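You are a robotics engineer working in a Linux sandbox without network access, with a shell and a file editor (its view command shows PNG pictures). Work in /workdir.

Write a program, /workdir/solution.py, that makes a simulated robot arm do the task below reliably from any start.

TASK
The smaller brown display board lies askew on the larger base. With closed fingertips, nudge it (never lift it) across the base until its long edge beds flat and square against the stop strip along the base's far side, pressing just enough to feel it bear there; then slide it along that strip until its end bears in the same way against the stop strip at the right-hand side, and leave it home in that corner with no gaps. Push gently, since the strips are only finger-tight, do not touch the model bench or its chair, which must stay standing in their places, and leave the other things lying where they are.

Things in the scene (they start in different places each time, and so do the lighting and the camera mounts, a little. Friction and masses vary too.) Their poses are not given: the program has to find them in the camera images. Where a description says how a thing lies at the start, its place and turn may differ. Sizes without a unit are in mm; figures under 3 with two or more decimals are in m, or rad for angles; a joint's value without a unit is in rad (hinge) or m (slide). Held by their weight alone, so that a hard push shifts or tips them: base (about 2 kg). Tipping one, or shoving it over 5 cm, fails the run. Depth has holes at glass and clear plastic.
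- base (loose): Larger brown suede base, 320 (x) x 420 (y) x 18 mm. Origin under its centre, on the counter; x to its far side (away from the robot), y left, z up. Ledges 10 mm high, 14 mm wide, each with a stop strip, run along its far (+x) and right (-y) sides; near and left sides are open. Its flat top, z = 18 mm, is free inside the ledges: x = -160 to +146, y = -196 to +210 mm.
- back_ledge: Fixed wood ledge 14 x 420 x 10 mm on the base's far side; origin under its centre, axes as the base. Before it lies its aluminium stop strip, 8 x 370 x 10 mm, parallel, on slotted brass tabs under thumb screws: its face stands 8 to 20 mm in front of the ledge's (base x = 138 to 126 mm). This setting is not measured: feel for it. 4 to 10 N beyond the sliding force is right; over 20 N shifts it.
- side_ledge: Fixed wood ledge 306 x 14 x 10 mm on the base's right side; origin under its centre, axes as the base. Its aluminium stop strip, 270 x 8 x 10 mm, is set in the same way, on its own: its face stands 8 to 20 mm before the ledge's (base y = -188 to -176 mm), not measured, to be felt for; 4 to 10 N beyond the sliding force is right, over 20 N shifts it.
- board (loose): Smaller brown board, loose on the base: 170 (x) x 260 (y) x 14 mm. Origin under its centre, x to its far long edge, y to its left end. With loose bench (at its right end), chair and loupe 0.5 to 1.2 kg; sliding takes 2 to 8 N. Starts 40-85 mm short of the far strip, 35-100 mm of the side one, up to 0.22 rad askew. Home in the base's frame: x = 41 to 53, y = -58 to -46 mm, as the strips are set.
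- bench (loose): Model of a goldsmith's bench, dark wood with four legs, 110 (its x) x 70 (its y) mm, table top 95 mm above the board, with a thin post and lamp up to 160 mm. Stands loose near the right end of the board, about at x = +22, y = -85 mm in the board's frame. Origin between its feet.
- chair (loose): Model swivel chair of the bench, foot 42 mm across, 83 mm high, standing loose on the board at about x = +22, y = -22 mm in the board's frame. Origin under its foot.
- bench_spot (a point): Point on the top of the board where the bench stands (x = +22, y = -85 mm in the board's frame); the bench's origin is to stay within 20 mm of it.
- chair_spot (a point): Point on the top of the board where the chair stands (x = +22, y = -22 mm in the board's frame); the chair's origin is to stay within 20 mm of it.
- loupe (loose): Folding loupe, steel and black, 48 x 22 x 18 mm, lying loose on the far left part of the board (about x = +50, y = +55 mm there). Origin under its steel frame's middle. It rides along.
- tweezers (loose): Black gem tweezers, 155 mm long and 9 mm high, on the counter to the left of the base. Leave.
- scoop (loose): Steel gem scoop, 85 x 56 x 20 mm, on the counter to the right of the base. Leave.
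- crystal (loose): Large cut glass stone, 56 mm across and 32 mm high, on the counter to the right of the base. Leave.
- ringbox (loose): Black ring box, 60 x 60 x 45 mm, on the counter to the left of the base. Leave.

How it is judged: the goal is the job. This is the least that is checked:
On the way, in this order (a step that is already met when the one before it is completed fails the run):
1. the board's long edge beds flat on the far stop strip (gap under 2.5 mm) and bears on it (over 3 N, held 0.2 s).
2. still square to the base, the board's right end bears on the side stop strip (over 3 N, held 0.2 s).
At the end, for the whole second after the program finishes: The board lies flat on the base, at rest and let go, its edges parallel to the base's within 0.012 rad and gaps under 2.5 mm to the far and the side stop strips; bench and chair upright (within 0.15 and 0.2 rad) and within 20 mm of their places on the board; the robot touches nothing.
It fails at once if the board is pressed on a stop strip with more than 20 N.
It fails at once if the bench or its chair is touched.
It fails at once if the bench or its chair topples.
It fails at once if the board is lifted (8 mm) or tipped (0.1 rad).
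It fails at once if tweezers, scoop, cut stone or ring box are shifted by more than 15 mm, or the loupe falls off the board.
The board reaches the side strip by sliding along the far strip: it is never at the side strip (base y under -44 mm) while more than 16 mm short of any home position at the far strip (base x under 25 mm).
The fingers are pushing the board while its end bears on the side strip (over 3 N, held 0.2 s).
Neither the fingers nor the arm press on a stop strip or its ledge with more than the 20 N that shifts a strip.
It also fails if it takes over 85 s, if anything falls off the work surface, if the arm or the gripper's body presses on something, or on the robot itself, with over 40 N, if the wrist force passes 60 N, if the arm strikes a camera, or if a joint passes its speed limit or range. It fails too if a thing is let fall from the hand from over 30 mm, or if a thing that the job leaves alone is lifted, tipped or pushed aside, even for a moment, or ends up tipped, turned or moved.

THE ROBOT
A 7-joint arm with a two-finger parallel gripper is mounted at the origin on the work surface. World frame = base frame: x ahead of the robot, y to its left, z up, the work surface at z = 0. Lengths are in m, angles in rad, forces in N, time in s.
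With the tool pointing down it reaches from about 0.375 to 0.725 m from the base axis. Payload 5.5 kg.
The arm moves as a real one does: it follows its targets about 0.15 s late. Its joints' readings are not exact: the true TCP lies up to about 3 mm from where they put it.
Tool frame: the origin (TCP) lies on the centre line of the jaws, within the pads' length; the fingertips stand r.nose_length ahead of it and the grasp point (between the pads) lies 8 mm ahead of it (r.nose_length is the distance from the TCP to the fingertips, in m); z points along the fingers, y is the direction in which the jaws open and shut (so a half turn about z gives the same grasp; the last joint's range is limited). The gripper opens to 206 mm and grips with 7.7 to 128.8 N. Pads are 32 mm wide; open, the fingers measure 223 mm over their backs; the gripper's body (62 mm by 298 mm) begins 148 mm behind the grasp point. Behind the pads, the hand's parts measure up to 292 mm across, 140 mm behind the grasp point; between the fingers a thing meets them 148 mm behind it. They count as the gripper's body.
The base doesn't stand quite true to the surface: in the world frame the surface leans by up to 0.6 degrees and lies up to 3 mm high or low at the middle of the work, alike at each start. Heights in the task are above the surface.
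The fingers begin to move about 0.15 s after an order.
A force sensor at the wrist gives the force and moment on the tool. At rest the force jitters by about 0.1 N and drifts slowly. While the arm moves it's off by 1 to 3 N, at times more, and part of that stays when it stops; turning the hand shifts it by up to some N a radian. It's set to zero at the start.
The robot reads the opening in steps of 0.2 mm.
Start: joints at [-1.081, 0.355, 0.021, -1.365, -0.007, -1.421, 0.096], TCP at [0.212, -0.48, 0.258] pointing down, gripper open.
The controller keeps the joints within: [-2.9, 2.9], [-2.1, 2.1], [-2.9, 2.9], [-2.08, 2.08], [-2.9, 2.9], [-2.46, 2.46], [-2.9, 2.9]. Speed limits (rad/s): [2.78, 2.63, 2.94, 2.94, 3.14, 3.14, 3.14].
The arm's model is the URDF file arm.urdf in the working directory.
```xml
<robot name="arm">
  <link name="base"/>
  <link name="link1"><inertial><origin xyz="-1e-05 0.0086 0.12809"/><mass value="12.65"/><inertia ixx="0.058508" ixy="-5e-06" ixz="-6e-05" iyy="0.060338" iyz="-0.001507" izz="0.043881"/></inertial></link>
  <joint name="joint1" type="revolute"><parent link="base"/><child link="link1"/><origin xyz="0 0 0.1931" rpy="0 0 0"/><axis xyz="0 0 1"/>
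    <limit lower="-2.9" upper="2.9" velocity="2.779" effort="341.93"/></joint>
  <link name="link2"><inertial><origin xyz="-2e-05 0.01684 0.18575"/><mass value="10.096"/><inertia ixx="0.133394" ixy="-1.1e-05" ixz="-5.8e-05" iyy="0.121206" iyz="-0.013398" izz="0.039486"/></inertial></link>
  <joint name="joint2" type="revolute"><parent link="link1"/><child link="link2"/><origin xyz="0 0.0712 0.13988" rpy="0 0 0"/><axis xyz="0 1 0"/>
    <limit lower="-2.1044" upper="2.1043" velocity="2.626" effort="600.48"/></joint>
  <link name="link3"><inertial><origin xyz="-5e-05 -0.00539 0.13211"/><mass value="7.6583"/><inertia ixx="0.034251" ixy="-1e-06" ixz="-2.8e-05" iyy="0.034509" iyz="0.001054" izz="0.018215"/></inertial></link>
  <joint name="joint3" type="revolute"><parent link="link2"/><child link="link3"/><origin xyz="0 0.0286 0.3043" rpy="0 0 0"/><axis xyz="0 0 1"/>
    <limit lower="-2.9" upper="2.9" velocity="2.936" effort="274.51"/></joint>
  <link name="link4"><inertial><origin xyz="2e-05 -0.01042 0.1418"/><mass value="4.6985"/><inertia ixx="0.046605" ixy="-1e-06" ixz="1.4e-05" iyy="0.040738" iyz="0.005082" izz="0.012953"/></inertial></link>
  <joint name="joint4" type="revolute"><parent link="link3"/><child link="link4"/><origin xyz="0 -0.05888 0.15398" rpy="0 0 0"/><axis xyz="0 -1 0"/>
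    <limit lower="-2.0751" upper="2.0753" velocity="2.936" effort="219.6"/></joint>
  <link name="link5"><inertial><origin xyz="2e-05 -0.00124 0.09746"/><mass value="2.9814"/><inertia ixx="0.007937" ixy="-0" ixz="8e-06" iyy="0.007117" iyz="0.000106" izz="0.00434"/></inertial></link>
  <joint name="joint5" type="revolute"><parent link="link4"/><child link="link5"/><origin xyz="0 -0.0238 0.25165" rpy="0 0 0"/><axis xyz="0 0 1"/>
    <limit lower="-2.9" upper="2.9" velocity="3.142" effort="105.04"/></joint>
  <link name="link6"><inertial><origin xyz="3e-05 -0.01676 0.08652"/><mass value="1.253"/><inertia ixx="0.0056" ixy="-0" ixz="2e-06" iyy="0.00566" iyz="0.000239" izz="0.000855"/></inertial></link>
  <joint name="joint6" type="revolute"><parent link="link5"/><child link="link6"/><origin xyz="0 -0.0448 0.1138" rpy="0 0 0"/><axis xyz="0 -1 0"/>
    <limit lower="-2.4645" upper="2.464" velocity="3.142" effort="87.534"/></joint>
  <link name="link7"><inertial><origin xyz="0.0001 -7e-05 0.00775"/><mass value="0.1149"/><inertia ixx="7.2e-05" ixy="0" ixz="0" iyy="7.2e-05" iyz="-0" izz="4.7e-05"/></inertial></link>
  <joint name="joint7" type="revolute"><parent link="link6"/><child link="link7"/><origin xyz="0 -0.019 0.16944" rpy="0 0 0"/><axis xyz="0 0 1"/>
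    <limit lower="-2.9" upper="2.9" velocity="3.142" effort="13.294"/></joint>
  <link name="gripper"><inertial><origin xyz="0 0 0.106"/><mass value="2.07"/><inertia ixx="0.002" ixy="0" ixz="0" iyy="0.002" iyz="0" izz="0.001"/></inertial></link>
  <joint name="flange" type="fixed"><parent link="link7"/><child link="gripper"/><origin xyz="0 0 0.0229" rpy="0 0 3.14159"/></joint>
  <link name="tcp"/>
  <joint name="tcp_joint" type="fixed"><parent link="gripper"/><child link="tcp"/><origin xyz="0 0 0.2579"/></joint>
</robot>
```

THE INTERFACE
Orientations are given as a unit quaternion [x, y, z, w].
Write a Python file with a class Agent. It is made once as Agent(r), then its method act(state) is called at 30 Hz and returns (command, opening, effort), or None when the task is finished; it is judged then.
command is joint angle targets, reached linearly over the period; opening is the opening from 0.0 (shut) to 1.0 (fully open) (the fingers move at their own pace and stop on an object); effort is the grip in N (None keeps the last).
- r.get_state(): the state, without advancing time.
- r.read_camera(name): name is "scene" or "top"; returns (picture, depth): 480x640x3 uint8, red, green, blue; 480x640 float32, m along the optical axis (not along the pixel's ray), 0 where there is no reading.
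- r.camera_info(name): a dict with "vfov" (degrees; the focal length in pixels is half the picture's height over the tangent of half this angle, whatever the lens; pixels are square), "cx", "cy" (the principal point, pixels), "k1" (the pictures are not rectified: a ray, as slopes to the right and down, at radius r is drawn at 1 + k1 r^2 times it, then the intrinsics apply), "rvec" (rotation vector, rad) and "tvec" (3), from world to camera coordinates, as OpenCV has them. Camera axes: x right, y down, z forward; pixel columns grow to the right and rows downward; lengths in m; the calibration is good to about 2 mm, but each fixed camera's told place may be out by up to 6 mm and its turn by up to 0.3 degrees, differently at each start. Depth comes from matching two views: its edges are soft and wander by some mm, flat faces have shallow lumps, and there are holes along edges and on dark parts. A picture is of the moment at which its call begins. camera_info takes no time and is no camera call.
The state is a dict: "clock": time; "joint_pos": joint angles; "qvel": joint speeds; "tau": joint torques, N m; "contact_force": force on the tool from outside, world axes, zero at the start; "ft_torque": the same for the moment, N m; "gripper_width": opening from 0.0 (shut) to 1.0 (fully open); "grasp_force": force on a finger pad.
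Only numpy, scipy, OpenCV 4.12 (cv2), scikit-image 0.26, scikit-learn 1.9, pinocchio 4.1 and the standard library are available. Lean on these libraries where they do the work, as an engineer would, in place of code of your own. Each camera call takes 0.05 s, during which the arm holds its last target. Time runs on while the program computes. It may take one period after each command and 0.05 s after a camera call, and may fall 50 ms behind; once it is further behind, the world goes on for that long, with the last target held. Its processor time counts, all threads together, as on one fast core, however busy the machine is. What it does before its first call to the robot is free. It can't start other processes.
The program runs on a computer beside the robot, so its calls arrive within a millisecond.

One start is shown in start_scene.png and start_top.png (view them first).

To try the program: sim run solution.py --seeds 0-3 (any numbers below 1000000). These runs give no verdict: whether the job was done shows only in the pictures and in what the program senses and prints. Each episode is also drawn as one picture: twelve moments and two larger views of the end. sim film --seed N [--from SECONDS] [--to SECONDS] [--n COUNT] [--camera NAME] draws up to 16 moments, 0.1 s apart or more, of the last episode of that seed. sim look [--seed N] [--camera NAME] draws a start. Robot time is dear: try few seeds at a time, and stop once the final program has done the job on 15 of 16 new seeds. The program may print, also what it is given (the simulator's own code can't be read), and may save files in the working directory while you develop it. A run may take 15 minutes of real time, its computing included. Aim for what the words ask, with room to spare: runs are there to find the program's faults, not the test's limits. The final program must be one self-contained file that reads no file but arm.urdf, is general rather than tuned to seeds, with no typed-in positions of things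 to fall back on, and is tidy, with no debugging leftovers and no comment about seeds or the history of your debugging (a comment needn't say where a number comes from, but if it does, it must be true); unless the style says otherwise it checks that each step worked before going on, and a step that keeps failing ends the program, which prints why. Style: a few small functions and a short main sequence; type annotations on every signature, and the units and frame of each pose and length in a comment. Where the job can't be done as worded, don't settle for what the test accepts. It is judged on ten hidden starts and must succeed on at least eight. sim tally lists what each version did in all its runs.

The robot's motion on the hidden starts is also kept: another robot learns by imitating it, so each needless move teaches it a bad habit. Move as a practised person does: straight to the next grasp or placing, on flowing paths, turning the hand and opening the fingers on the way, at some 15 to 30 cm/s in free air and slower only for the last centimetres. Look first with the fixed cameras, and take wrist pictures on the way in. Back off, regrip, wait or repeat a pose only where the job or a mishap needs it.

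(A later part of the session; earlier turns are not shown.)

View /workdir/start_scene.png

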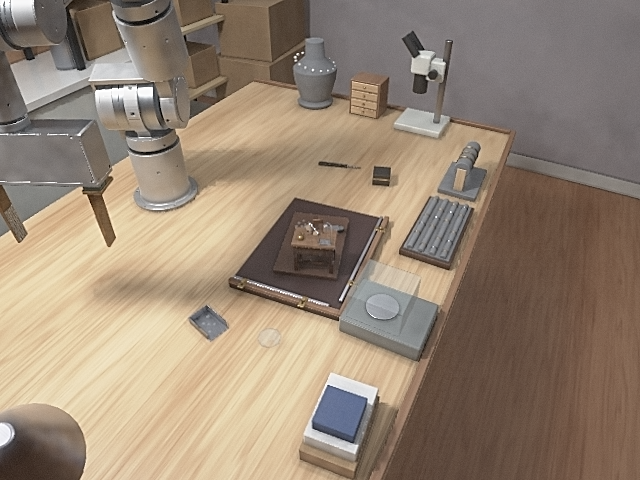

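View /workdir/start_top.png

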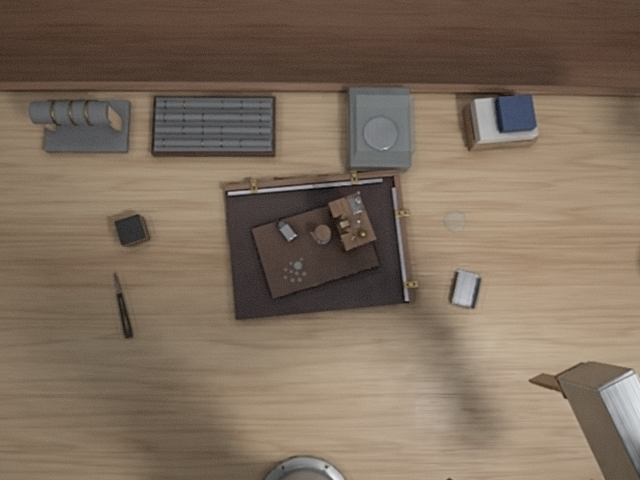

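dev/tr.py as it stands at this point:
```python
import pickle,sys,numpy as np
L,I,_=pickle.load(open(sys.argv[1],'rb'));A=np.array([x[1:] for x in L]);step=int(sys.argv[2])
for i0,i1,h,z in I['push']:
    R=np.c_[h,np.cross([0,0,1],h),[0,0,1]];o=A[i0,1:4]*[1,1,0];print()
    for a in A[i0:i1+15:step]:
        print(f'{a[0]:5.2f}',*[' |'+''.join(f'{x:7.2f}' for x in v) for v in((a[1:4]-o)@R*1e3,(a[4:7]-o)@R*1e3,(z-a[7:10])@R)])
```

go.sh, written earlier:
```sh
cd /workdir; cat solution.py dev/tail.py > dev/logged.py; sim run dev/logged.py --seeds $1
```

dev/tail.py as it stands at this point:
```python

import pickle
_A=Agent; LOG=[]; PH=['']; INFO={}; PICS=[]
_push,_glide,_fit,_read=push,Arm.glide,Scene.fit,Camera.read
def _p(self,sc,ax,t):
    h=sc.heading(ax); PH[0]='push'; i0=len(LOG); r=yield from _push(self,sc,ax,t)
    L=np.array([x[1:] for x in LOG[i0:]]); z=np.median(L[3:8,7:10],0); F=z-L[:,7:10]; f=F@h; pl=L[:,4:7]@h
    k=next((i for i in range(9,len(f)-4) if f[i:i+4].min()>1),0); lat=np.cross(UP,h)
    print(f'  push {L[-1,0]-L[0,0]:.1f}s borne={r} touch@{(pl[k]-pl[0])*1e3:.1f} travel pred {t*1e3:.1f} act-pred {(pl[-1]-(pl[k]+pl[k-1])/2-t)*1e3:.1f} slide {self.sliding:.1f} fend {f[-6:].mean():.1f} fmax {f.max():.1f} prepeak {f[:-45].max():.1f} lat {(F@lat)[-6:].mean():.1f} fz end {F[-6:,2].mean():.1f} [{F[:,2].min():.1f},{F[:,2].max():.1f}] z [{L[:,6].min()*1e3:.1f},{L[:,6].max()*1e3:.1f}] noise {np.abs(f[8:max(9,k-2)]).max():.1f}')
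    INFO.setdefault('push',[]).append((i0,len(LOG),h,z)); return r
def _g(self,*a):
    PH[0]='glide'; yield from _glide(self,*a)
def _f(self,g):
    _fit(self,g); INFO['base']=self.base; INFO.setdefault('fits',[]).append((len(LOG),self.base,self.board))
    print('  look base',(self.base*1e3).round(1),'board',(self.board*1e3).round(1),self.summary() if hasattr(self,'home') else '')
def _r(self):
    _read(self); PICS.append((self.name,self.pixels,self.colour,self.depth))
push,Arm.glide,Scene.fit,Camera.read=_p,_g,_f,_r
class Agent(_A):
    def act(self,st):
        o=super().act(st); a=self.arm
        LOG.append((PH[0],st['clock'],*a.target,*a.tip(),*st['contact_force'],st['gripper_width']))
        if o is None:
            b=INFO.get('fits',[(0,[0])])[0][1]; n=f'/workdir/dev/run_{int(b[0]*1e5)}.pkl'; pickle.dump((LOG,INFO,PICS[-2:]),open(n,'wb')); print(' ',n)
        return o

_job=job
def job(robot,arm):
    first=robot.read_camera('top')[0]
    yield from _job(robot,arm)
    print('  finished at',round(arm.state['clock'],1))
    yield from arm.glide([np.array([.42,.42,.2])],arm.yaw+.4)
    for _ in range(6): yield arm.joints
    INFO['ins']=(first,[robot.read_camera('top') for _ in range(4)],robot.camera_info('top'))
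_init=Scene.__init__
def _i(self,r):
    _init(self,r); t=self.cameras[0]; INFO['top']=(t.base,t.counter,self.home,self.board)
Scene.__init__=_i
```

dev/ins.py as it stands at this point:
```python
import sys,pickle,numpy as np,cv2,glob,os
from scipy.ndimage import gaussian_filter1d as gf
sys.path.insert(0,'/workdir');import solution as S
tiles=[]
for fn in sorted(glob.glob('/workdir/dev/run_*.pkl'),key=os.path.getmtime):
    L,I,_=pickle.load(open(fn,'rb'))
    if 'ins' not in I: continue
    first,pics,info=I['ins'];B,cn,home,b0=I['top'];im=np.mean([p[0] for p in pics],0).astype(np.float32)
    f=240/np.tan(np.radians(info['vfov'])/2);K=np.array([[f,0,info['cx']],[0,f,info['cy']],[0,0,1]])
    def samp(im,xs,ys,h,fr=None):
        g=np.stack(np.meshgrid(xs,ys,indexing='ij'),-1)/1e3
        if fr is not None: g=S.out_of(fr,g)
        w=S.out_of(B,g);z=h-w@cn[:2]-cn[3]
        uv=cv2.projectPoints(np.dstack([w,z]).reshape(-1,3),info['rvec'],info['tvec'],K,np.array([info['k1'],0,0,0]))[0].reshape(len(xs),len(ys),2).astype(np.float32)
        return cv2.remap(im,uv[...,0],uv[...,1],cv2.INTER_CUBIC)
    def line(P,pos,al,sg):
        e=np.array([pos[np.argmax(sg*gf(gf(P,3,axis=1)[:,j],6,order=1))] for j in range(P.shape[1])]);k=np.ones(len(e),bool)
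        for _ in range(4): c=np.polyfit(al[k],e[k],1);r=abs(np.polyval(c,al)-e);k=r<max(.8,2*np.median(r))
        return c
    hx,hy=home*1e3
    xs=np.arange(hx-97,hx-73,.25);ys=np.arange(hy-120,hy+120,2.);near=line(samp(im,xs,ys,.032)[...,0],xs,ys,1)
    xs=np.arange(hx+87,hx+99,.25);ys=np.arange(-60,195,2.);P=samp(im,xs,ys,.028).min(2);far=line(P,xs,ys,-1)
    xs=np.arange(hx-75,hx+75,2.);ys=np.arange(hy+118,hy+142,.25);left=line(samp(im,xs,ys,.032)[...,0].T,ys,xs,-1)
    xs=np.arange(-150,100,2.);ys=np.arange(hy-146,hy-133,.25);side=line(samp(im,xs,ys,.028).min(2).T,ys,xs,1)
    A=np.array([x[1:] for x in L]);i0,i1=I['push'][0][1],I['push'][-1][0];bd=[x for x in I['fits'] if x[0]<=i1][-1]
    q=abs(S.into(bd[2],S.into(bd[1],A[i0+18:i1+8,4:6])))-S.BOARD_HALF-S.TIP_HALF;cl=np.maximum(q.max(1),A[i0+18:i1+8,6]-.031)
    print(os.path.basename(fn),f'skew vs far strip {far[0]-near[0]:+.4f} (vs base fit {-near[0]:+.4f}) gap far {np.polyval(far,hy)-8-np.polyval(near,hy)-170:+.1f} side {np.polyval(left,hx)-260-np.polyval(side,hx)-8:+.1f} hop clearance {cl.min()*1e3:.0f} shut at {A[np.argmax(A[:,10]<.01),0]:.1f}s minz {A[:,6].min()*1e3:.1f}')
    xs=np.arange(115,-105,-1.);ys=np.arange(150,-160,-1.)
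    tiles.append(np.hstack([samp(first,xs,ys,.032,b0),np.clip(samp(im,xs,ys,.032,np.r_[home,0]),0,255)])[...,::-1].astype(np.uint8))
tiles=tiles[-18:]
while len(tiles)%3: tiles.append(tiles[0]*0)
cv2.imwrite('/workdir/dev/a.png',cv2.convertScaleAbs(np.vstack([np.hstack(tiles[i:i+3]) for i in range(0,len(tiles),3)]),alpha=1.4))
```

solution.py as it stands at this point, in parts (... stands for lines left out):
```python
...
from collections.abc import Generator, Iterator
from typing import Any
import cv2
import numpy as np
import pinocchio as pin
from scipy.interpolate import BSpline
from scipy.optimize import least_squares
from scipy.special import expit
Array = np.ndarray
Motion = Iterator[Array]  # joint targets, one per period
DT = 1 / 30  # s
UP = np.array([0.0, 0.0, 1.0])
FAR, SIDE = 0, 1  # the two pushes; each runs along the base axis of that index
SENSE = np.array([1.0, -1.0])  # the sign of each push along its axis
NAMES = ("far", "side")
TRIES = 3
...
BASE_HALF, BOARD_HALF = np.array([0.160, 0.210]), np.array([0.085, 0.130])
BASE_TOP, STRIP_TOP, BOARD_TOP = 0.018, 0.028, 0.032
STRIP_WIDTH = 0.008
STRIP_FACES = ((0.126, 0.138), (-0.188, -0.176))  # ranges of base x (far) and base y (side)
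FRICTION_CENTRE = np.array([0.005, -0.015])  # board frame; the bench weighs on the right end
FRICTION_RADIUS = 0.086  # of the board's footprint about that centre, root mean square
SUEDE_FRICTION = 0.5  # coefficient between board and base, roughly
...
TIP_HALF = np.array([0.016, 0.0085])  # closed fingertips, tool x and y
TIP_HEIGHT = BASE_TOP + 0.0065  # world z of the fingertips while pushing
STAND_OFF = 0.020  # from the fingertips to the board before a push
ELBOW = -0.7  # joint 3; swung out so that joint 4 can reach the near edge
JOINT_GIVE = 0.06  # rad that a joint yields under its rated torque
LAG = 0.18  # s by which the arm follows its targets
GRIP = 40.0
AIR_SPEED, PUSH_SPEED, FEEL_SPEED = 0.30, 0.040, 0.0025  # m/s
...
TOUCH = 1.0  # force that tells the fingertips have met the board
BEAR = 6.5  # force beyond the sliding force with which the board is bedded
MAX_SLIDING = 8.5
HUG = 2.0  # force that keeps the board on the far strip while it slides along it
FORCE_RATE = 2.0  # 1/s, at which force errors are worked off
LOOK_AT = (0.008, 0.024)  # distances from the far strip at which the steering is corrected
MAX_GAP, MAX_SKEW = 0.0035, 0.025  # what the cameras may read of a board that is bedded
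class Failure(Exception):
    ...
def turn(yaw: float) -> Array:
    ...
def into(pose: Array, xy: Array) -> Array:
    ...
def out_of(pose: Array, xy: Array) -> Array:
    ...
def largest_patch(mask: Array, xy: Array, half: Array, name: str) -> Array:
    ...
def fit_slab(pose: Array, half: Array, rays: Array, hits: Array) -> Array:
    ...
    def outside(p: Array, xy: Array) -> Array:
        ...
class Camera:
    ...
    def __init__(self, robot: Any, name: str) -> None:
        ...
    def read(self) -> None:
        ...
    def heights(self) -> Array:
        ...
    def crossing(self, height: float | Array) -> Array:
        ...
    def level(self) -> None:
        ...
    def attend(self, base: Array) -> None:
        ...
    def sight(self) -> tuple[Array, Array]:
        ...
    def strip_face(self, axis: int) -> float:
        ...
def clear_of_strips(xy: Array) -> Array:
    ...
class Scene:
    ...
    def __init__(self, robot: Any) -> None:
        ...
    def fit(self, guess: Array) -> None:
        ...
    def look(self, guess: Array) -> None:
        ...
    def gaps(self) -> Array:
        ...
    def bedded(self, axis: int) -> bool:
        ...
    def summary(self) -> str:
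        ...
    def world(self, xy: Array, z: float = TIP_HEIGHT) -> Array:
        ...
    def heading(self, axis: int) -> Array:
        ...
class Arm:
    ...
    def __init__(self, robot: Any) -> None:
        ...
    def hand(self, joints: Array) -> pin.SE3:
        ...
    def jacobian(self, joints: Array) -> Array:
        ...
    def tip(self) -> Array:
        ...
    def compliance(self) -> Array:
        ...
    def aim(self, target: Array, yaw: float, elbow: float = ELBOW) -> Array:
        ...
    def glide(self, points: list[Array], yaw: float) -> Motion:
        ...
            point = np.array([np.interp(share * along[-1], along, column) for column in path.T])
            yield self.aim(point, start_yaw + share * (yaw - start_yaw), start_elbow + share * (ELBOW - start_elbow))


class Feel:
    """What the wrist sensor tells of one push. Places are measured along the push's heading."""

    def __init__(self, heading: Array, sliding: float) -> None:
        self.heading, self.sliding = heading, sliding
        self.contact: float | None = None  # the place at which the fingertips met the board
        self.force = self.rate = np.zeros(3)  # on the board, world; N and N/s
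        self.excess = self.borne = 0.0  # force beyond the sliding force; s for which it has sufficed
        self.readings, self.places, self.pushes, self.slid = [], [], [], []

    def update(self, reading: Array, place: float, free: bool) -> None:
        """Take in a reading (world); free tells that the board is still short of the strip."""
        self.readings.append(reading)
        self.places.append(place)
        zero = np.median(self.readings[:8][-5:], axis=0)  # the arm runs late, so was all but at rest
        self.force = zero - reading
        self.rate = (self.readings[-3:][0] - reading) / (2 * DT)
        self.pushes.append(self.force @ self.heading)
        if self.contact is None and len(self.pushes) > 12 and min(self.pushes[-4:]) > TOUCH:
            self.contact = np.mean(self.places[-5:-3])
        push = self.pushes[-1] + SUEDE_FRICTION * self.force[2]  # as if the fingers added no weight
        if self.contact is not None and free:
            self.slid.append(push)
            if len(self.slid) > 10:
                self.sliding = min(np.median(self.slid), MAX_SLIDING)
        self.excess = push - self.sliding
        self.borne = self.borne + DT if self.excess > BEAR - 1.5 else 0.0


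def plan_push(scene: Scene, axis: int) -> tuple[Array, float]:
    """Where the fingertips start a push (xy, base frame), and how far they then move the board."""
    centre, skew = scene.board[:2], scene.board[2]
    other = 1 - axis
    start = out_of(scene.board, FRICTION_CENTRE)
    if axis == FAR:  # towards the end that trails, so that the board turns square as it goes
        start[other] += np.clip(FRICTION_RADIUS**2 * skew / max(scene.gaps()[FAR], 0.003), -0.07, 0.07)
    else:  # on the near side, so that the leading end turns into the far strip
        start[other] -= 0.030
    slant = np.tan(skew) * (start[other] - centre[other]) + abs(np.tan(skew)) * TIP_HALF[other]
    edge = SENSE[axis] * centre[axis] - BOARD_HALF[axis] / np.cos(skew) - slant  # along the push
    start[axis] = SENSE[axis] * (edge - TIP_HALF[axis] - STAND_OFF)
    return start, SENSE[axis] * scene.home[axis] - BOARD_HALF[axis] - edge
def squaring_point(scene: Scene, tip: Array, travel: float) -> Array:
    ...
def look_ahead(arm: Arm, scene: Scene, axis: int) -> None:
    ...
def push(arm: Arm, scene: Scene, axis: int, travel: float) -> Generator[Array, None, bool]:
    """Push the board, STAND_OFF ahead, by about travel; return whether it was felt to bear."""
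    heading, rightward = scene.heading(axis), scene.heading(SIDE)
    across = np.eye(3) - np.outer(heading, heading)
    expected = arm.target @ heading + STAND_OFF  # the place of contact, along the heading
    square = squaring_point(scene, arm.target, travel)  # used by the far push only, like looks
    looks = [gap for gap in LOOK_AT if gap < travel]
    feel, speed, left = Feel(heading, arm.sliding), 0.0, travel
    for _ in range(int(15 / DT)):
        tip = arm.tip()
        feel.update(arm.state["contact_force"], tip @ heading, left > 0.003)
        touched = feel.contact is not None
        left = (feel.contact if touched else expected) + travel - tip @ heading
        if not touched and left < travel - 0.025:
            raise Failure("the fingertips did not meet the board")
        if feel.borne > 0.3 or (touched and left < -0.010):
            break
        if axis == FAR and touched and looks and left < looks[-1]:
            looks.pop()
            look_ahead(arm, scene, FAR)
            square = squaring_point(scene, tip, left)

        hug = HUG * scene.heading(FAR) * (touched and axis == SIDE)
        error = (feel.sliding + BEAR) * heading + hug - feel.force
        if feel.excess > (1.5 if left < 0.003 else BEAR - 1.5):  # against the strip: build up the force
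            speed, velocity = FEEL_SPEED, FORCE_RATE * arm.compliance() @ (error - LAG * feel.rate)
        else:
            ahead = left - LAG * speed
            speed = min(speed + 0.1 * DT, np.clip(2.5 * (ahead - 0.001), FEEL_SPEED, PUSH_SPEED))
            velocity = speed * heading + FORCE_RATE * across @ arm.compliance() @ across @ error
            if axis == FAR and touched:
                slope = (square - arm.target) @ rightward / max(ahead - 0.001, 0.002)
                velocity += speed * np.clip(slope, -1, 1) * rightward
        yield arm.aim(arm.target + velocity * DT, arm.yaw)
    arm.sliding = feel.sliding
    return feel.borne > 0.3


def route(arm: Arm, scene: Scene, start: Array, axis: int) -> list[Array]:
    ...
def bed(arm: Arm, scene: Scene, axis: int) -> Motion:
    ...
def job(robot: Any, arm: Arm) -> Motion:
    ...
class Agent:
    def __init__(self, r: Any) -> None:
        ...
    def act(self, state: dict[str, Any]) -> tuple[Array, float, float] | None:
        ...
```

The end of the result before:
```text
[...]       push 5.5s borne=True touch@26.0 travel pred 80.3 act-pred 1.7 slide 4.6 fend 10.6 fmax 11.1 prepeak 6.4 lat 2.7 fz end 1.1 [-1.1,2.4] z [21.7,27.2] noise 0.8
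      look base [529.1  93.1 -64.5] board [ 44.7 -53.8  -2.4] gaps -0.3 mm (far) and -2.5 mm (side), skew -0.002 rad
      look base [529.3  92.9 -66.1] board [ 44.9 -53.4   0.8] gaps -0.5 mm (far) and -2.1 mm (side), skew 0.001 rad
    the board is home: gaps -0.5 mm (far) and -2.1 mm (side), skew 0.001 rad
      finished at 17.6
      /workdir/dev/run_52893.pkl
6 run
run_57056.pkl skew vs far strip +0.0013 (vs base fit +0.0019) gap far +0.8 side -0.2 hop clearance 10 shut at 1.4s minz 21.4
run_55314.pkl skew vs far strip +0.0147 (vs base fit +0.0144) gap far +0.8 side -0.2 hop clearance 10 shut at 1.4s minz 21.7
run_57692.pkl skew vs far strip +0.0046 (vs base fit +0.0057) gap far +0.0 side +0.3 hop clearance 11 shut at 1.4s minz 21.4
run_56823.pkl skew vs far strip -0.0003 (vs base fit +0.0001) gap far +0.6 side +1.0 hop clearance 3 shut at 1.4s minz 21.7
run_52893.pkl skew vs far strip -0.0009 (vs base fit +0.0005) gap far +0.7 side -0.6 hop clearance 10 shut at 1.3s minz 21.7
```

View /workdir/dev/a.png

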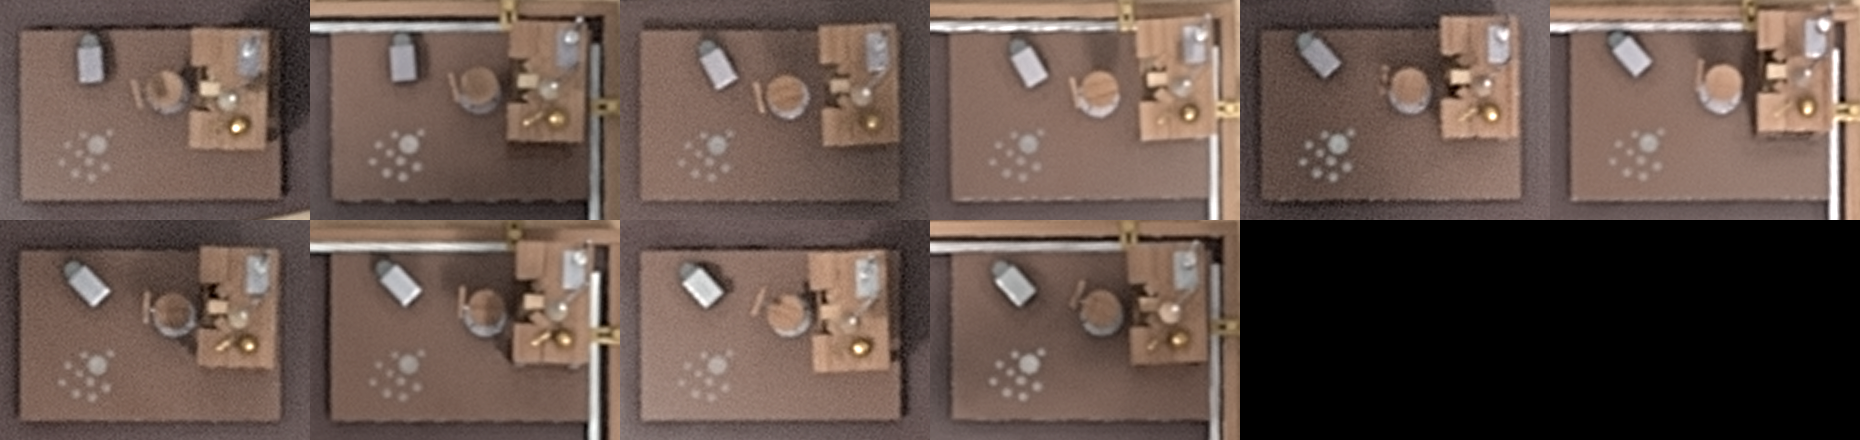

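```bash
cd /workdir; python3 dev/tr.py dev/run_55314.pkl 2 | tail -32; python3 dev/tr.py dev/run_52893.pkl 3 | sed -n 25,64p
python3 - <<'E'
s=open('solution.py').read()
s=s.replace('''    feel, speed, left =''','''    doubt = 0.003 if travel > 0.02 else 0.012  # how much sooner the strip may come; more after a miss
    feel, speed, left =''')
s=s.replace("tip @ heading, left > 0.003)","tip @ heading, left > doubt)")
s=s.replace("(1.5 if left < 0.003 else BEAR - 1.5)","(1.5 if left < doubt else BEAR - 1.5)").replace("2.5 * (ahead - 0.001), FEEL","2.5 * (ahead - doubt) + 0.004, FEEL")
s=s.replace('''        if feel.borne > 0.3 or (touched and left < -0.010):
            break
''','''        if feel.bears() or (touched and left < -0.010):
            break
''').replace("return feel.borne > 0.3","return feel.bears()")
s=s.replace('''        hug = HUG * scene.heading(FAR) * (touched and axis == SIDE)
        error = (feel.sliding + BEAR) * heading + hug - feel.force
''','''        error = feel.error()
''').replace("Feel(heading, arm.sliding)","Feel(heading, HUG * scene.heading(FAR) * (axis == SIDE), arm.sliding)")
s=s.replace('''heading: Array, sliding: float) -> None:
        self.heading, self.sliding = heading, sliding
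''','''heading: Array, hug: Array, sliding: float) -> None:
        self.heading, self.hug, self.sliding = heading, hug, sliding  # hug: wanted across the heading
''')
s=s.replace('''1.5 else 0.0

''','''1.5 else 0.0

    def error(self) -> Array:
        """What the force lacks (world) for the board to bear, neither lifted nor weighed on."""
        if self.contact is None:
            return np.zeros(3)
        return (self.sliding + BEAR) * self.heading + self.hug - self.force

    def bears(self) -> bool:
        """Whether the force has been held and the board has stopped settling under it."""
        if self.borne < 0.3:
            return False
        still = self.places[-1] - self.places[-7] < 0.00005
        return bool(still and np.linalg.norm(self.error()[:2]) < 1.5 or self.borne > 3)

''')
s=s.replace("> 25:","> 30:")
open('solution.py','w').write(s)
t=open('dev/tail.py').read()
t=t.replace("PICS[-2:]","PICS").replace("_read(self); PICS.append((self.name,self.pixels,self.colour,self.depth))","""rb=self.robot
    class W:
        def read_camera(_,n): o=rb.read_camera(n); PICS.append((n,o,rb.camera_info(n))); return o
    self.robot=W(); _read(self); self.robot=rb""")
open('dev/tail.py','w').write(t)
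E
mkdir -p dev/old; mv dev/run_* dev/old; sh dev/go.sh 5-8 | grep -v drawn; python3 dev/ins.py
cat > dev/pv.py <<'E'
import pickle,glob,numpy as np,cv2
rows=[]
for fn in sorted(glob.glob('/workdir/dev/run_*.pkl'))[:3]:
    L,I,P=pickle.load(open(fn,'rb'))
    for n,sl in(('top',np.s_[140:360,170:440]),('scene',np.s_[150:370,180:450])):
        p=[x[1][0] for x in P if x[0]==n]; rows.append(np.hstack([cv2.resize(a[sl][...,::-1],None,fx=1.4,fy=1.4) for a in p[1:4]+p[-2:]]))
cv2.imwrite('/workdir/dev/b.png',np.vstack(rows))
E
python3 dev/pv.py
```

View /workdir/dev/b.png

```text
14.03  | 101.44   1.78  24.56  | 101.03   1.68  24.61  |   4.63   0.59   0.94
14.10  | 101.60   1.82  24.56  | 101.20   1.72  24.61  |   4.65   0.79   0.87
14.17  | 101.77   1.85  24.57  | 101.36   1.75  24.61  |   4.71   0.56   0.71
14.23  | 101.94   1.89  24.57  | 101.52   1.79  24.61  |   4.80   0.57   0.92
14.30  | 102.10   1.93  24.57  | 101.69   1.83  24.61  |   4.84   0.61   0.85
14.37  | 102.27   1.97  24.58  | 101.85   1.87  24.61  |   4.85   0.45   0.62
14.43  | 102.44   2.01  24.58  | 102.02   1.90  24.61  |   5.13   0.46   0.91
14.50  | 102.60   2.05  24.59  | 102.19   1.94  24.61  |   4.90   0.53   0.82
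14.57  | 102.77   2.09  24.59  | 102.35   1.98  24.61  |   5.05   0.54   0.61
14.63  | 102.94   2.12  24.60  | 102.52   2.02  24.61  |   5.12   0.59   0.68
14.70  | 103.10   2.16  24.61  | 102.69   2.06  24.61  |   4.94   0.53   0.38
14.77  | 103.27   2.20  24.61  | 102.86   2.09  24.61  |   5.13   0.64   0.48
14.83  | 103.34   2.24  24.62  | 102.97   2.13  24.61  |   7.12   0.57   0.35
14.90  | 103.24   2.30  24.63  | 103.02   2.16  24.61  |   9.40   0.65  -0.00
14.97  | 103.25   2.37  24.65  | 103.04   2.16  24.61  |   9.60   0.36   0.17
15.03  | 103.30   2.42  24.67  | 103.04   2.16  24.61  |   9.67   0.15   0.18
15.10  | 103.36   2.47  24.68  | 103.04   2.16  24.61  |   9.76   0.37   0.14
15.17  | 103.43   2.53  24.70  | 103.04   2.16  24.61  |   9.64   0.33   0.35
15.23  | 103.50   2.59  24.72  | 103.04   2.16  24.61  |   9.53   0.29   0.02
15.30  | 103.56   2.62  24.74  | 103.04   2.16  24.61  |   9.75   0.46   0.12
15.37  | 103.43   2.70  24.75  | 103.09   2.19  24.61  |  12.30  -0.17  -0.02
15.43  | 103.08   2.86  24.76  | 103.15   2.22  24.61  |  14.79  -0.69   0.09
15.50  | 102.97   2.96  24.77  | 103.15   2.23  24.61  |  14.60  -0.91   0.11
15.57  | 102.86   3.05  24.79  | 103.15   2.23  24.61  |  14.80  -0.73   0.08
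15.63  | 102.79   3.08  24.79  | 103.15   2.22  24.61  |  14.47  -0.87   0.03
15.80  | 102.26   3.08  24.80  | 103.15   2.23  24.61  |  14.57  -0.95   0.11
15.87  | 100.50   3.08  24.92  | 103.15   2.23  24.61  |  14.53  -0.84   0.10
15.93  |  97.22   3.08  25.64  | 103.15   2.23  24.61  |  14.57  -0.73   0.19
16.00  |  92.72   3.07  27.90  | 103.14   2.31  24.64  |  12.57  -1.87   2.89
16.07  |  88.08   3.07  32.53  | 102.94   2.91  24.99  |   1.29   1.23   0.95
16.13  |  84.28   3.06  39.27  | 102.12   3.66  26.04  |  -1.68  -0.52   0.43
16.20  |  81.58   3.06  47.26  |  98.22   2.76  28.72  |  -1.86  -0.15   1.48
 5.63  |  83.03  -3.13  24.46  |  77.59  -5.65  24.47  |   3.24   1.34   0.48
 5.73  |  85.18  -2.30  24.46  |  81.04  -3.85  24.59  |   1.94   1.29   1.22
 5.83  |  86.76  -1.64  24.45  |  84.18  -2.69  24.65  |   2.30   0.59   1.43
 5.93  |  87.98  -1.46  24.46  |  85.87  -2.18  24.56  |   4.50   1.29  -2.62
 6.13  |  88.87  -1.85  24.48  |  87.53  -1.66  24.48  |   4.00   0.71  -1.57
 6.23  |  89.71  -2.12  24.49  |  87.94  -1.68  24.51  |   3.74   0.01  -0.02
 6.33  |  90.40  -2.32  24.47  |  89.01  -1.93  24.56  |   3.00  -0.03   1.90
 6.43  |  90.88  -2.46  24.46  |  90.13  -2.26  24.59  |   2.62  -0.25   1.92
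 6.53  |  91.23  -2.52  24.45  |  90.74  -2.49  24.56  |   2.93  -0.86   0.62
 6.63  |  91.53  -2.55  24.45  |  90.98  -2.61  24.53  |   3.75  -1.17  -0.84
 6.73  |  91.80  -2.59  24.45  |  91.22  -2.70  24.53  |   3.89  -0.31  -0.56
 6.83  |  92.05  -2.63  24.46  |  91.55  -2.78  24.54  |   3.78  -0.04  -0.44
 6.93  |  92.30  -2.68  24.46  |  91.87  -2.83  24.54  |   3.59   0.20  -0.55
 7.03  |  92.55  -2.73  24.47  |  92.15  -2.87  24.54  |   3.80   0.26  -0.28
 7.13  |  92.80  -2.77  24.47  |  92.42  -2.90  24.54  |   3.69   0.06  -0.02
 7.23  |  93.05  -2.81  24.47  |  92.69  -2.94  24.54  |   3.63   0.26   0.06
 7.33  |  93.30  -2.83  24.47  |  92.78  -2.96  24.53  |   4.63  -0.08  -0.46
 7.43  |  93.55  -2.85  24.48  |  92.80  -2.96  24.51  |   5.69  -0.41  -1.72
 7.53  |  93.73  -2.83  24.52  |  92.86  -2.97  24.50  |   6.47  -0.62  -2.05
 7.63  |  93.85  -2.80  24.57  |  92.88  -2.97  24.50  |   7.17  -0.71  -2.42
 7.73  |  93.99  -2.80  24.62  |  92.89  -2.96  24.51  |   7.26  -0.44  -2.61
 7.83  |  94.11  -2.72  24.64  |  92.95  -2.93  24.53  |   7.36  -1.03  -1.41
 7.93  |  94.23  -2.66  24.66  |  93.00  -2.89  24.54  |   7.51  -1.10  -0.96
 8.03  |  94.33  -2.60  24.68  |  93.06  -2.83  24.55  |   7.82  -1.24  -0.90
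 8.13  |  94.42  -2.52  24.70  |  93.13  -2.76  24.56  |   7.89  -1.72  -0.24
 8.23  |  94.51  -2.41  24.70  |  93.20  -2.69  24.57  |   7.91  -1.94   0.26
 8.33  |  94.60  -2.32  24.71  |  93.27  -2.62  24.57  |   8.13  -2.03   0.28
 8.43  |  94.68  -2.22  24.72  |  93.33  -2.57  24.57  |   8.19  -2.04   0.45
 8.53  |  94.82  -2.18  24.75  |  93.46  -2.37  24.56  |   7.54  -1.59   0.14
 8.63  |  94.85  -2.01  24.73  |  93.65  -2.20  24.57  |   8.45  -2.77   0.86
 8.73  |  94.99  -1.94  24.75  |  93.71  -2.11  24.57  |   7.85  -2.38   0.65
 8.83  |  95.07  -1.84  24.75  |  93.77  -2.05  24.57  |   7.87  -2.26   1.14
 8.93  |  95.18  -1.72  24.76  |  93.84  -1.98  24.57  |   7.85  -2.48   1.18
 9.03  |  95.25  -1.61  24.76  |  93.91  -1.91  24.57  |   7.98  -2.58   1.19
 9.13  |  95.31  -1.52  24.76  |  93.96  -1.85  24.57  |   8.27  -2.27   0.88
 9.23  |  95.39  -1.42  24.77  |  94.00  -1.80  24.57  |   8.27  -2.23   0.72
 9.43  |  94.85  -1.40  24.77  |  94.07  -1.72  24.57  |   8.68  -2.25   0.66
 9.53  |  91.70  -0.24  24.91  |  94.07  -1.72  24.57  |   8.55  -2.27   0.56
 9.63  |  86.89   6.04  25.81  |  94.03  -1.71  24.56  |   5.94  -2.91  -0.28
 9.73  |  83.04  18.84  27.73  |  91.96   0.23  24.13  |  -1.07   1.32  -0.49
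seed 5: ran (22.56 s, 0.28 s of it while the program computed)
  peaks (forces smoothed over 0.04 s; joint_speed as a share of its limit): {'wrist_N': 12.78, 'joint_speed': 0.54}
  printed:
      look base [570.7  82.  -76.3] board [ -32.1   10.2 -202.6] 
      look base [570.7  82.  -78.7] board [21.6 18.3 18.2] gaps 22.6 mm (far) and 69.3 mm (side), skew 0.018 rad
      look base [570.7  82.3 -77.5] board [34.5 24.  37.7] gaps 9.7 mm (far) and 75.0 mm (side), skew 0.038 rad
      push 7.4s borne=True touch@23.4 travel pred 87.1 act-pred 0.2 slide 2.4 fend 8.5 fmax 8.5 prepeak 6.8 lat -1.6 fz end -0.1 [-2.5,1.9] z [24.3,26.2] noise 1.0
      look base [570.7  82.6 -77.4] board [42.5 29.4  1.4] gaps 1.7 mm (far) and 80.4 mm (side), skew 0.001 rad
      push 5.2s borne=True touch@23.6 travel pred 80.4 act-pred 0.9 slide 4.2 fend 10.5 fmax 11.3 prepeak 5.1 lat 2.9 fz end 1.2 [-1.8,1.9] z [21.4,27.5] noise 0.6
      look base [570.7  82.6 -76.3] board [ 43.3 -51.   -8.6] gaps 0.9 mm (far) and 0.0 mm (side), skew -0.009 rad
      look base [570.8  82.2 -76.6] board [ 43.2 -51.1 -14.7] gaps 1.0 mm (far) and -0.1 mm (side), skew -0.015 rad
    the board is home: gaps 1.0 mm (far) and -0.1 mm (side), skew -0.015 rad
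      finished at 18.9
      /workdir/dev/run_57071.pkl
seed 6: ran (25.03 s, 0.18 s of it while the program computed)
  peaks (forces smoothed over 0.04 s; joint_speed as a share of its limit): {'wrist_N': 15.18, 'joint_speed': 0.5}
  printed:
      look base [553.4  23.  -41.5] board [  0.2  24.  -71.8] 
      look base [553.4  24.  -41.7] board [ 24.9  25.3 -17.2] gaps 21.3 mm (far) and 77.9 mm (side), skew -0.017 rad
      look base [553.5  24.  -45.6] board [38.2 28.2 -9.4] gaps 8.0 mm (far) and 80.7 mm (side), skew -0.009 rad
      push 6.8s borne=True touch@23.0 travel pred 48.7 act-pred 1.2 slide 5.4 fend 11.6 fmax 11.7 prepeak 10.6 lat -1.6 fz end -0.8 [-6.8,3.0] z [24.2,26.3] noise 0.9
      look base [553.7  23.9 -43.2] board [46.3 29.5  1.7] gaps -0.2 mm (far) and 82.0 mm (side), skew 0.002 rad
      push 8.4s borne=True touch@22.1 travel pred 82.0 act-pred 1.7 slide 5.4 fend 14.9 fmax 15.0 prepeak 15.0 lat -0.1 fz end 3.2 [-1.3,3.6] z [21.7,27.2] noise 0.7
      look base [553.1  23.8 -40.6] board [ 49.1 -53.1  -4.4] gaps -3.0 mm (far) and -0.6 mm (side), skew -0.004 rad
      look base [553.8  23.6 -42.3] board [ 48.3 -54.5  -1.4] gaps -2.2 mm (far) and -1.9 mm (side), skew -0.001 rad
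    the board is home: gaps -2.2 mm (far) and -1.9 mm (side), skew -0.001 rad
      finished at 21.3
      /workdir/dev/run_55344.pkl
seed 7: ran (29.08 s, 0.2 s of it while the program computed)
  peaks (forces smoothed over 0.04 s; joint_speed as a share of its limit): {'wrist_N': 12.88, 'joint_speed': 0.54}
  printed:
      look base [ 571.1   69.4 -100. ] board [-23.8  38.2 134.8] 
      look base [ 570.9   69.1 -100.1] board [29.8 38.6 40.9] gaps 22.2 mm (far) and 92.6 mm (side), skew 0.041 rad
      look base [ 571.4   69.3 -100.4] board [41.7 36.6 14. ] gaps 10.2 mm (far) and 90.5 mm (side), skew 0.014 rad
      push 5.6s borne=True touch@22.2 travel pred 77.6 act-pred -1.1 slide 2.9 fend 8.8 fmax 9.0 prepeak 6.3 lat -0.3 fz end -0.9 [-4.1,2.1] z [24.3,26.0] noise 0.6
      look base [570.9  69.6 -97.5] board [47.1 36.4  9.4] gaps 4.9 mm (far) and 90.3 mm (side), skew 0.009 rad
    not yet bedded on the far strip (felt to bear: True): gaps 4.9 mm (far) and 90.3 mm (side), skew 0.009 rad
      push 7.4s borne=True touch@23.4 travel pred 5.0 act-pred -4.9 slide 2.9 fend 8.9 fmax 9.0 prepeak 1.6 lat -0.1 fz end -1.1 [-4.9,0.7] z [23.7,28.9] noise 0.9
      look base [571.1  69.6 -96.4] board [49.7 35.5 -6. ] gaps 2.3 mm (far) and 89.4 mm (side), skew -0.006 rad
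      push 5.1s borne=True touch@24.2 travel pred 89.7 act-pred -0.1 slide 4.9 fend 10.8 fmax 11.6 prepeak 6.3 lat 2.6 fz end 1.2 [-2.4,2.1] z [21.1,27.4] noise 0.6
      look base [570.7  69.7 -97.8] board [ 50.3 -51.8  -5.3] gaps 1.7 mm (far) and 2.2 mm (side), skew -0.005 rad
      look base [570.8  69.6 -96.7] board [ 50.5 -54.2 -10.6] gaps 1.5 mm (far) and -0.2 mm (side), skew -0.011 rad
    the board is home: gaps 1.5 mm (far) and -0.2 mm (side), skew -0.011 rad
      finished at 25.4
      /workdir/dev/run_57105.pkl
seed 8: ran (21.92 s, 0.2 s of it while the program computed)
  peaks (forces smoothed over 0.04 s; joint_speed as a share of its limit): {'wrist_N': 15.38, 'joint_speed': 0.49}
  printed:
      look base [568.   67.5 103.3] board [ -3.3  10.6 -53.2] 
      look base [568.1  68.2 100.3] board [29.3 12.7 12.9] gaps 22.4 mm (far) and 58.7 mm (side), skew 0.013 rad
      look base [568.2  68.2 101.1] board [41.8 15.3 19.5] gaps 9.9 mm (far) and 61.3 mm (side), skew 0.019 rad
      push 6.1s borne=True touch@17.9 travel pred 56.8 act-pred 0.8 slide 4.4 fend 9.5 fmax 9.7 prepeak 9.7 lat 1.0 fz end 2.5 [-7.2,3.4] z [24.2,26.2] noise 0.6
      look base [567.8  68.4 101.9] board [52.  17.5 11.2] gaps -0.2 mm (far) and 63.5 mm (side), skew 0.011 rad
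      push 6.1s borne=True touch@22.2 travel pred 63.4 act-pred 0.6 slide 6.0 fend 11.4 fmax 15.1 prepeak 10.4 lat 2.6 fz end 1.3 [-8.0,2.6] z [21.8,27.3] noise 0.9
      look base [568.   67.7 103.4] board [ 51.7 -42.9   0.1] gaps 0.1 mm (far) and 3.1 mm (side), skew 0.000 rad
      look base [568.1  68.2 104.2] board [ 51.5 -44.2  -1.3] gaps 0.3 mm (far) and 1.8 mm (side), skew -0.001 rad
    the board is home: gaps 0.3 mm (far) and 1.8 mm (side), skew -0.001 rad
      finished at 18.3
      /workdir/dev/run_56803.pkl
4 run
run_57071.pkl skew vs far strip +0.0016 (vs base fit -0.0005) gap far +0.8 side -0.1 hop clearance 11 shut at 1.4s minz 21.4
run_56803.pkl skew vs far strip -0.0005 (vs base fit -0.0011) gap far +0.7 side +1.0 hop clearance 10 shut at 1.4s minz 21.8
run_55344.pkl skew vs far strip +0.0050 (vs base fit +0.0041) gap far -0.2 side -1.1 hop clearance 11 shut at 1.4s minz 21.7
run_57105.pkl skew vs far strip -0.0013 (vs base fit -0.0005) gap far +1.4 side +0.2 hop clearance -2 shut at 1.4s minz 21.1
```

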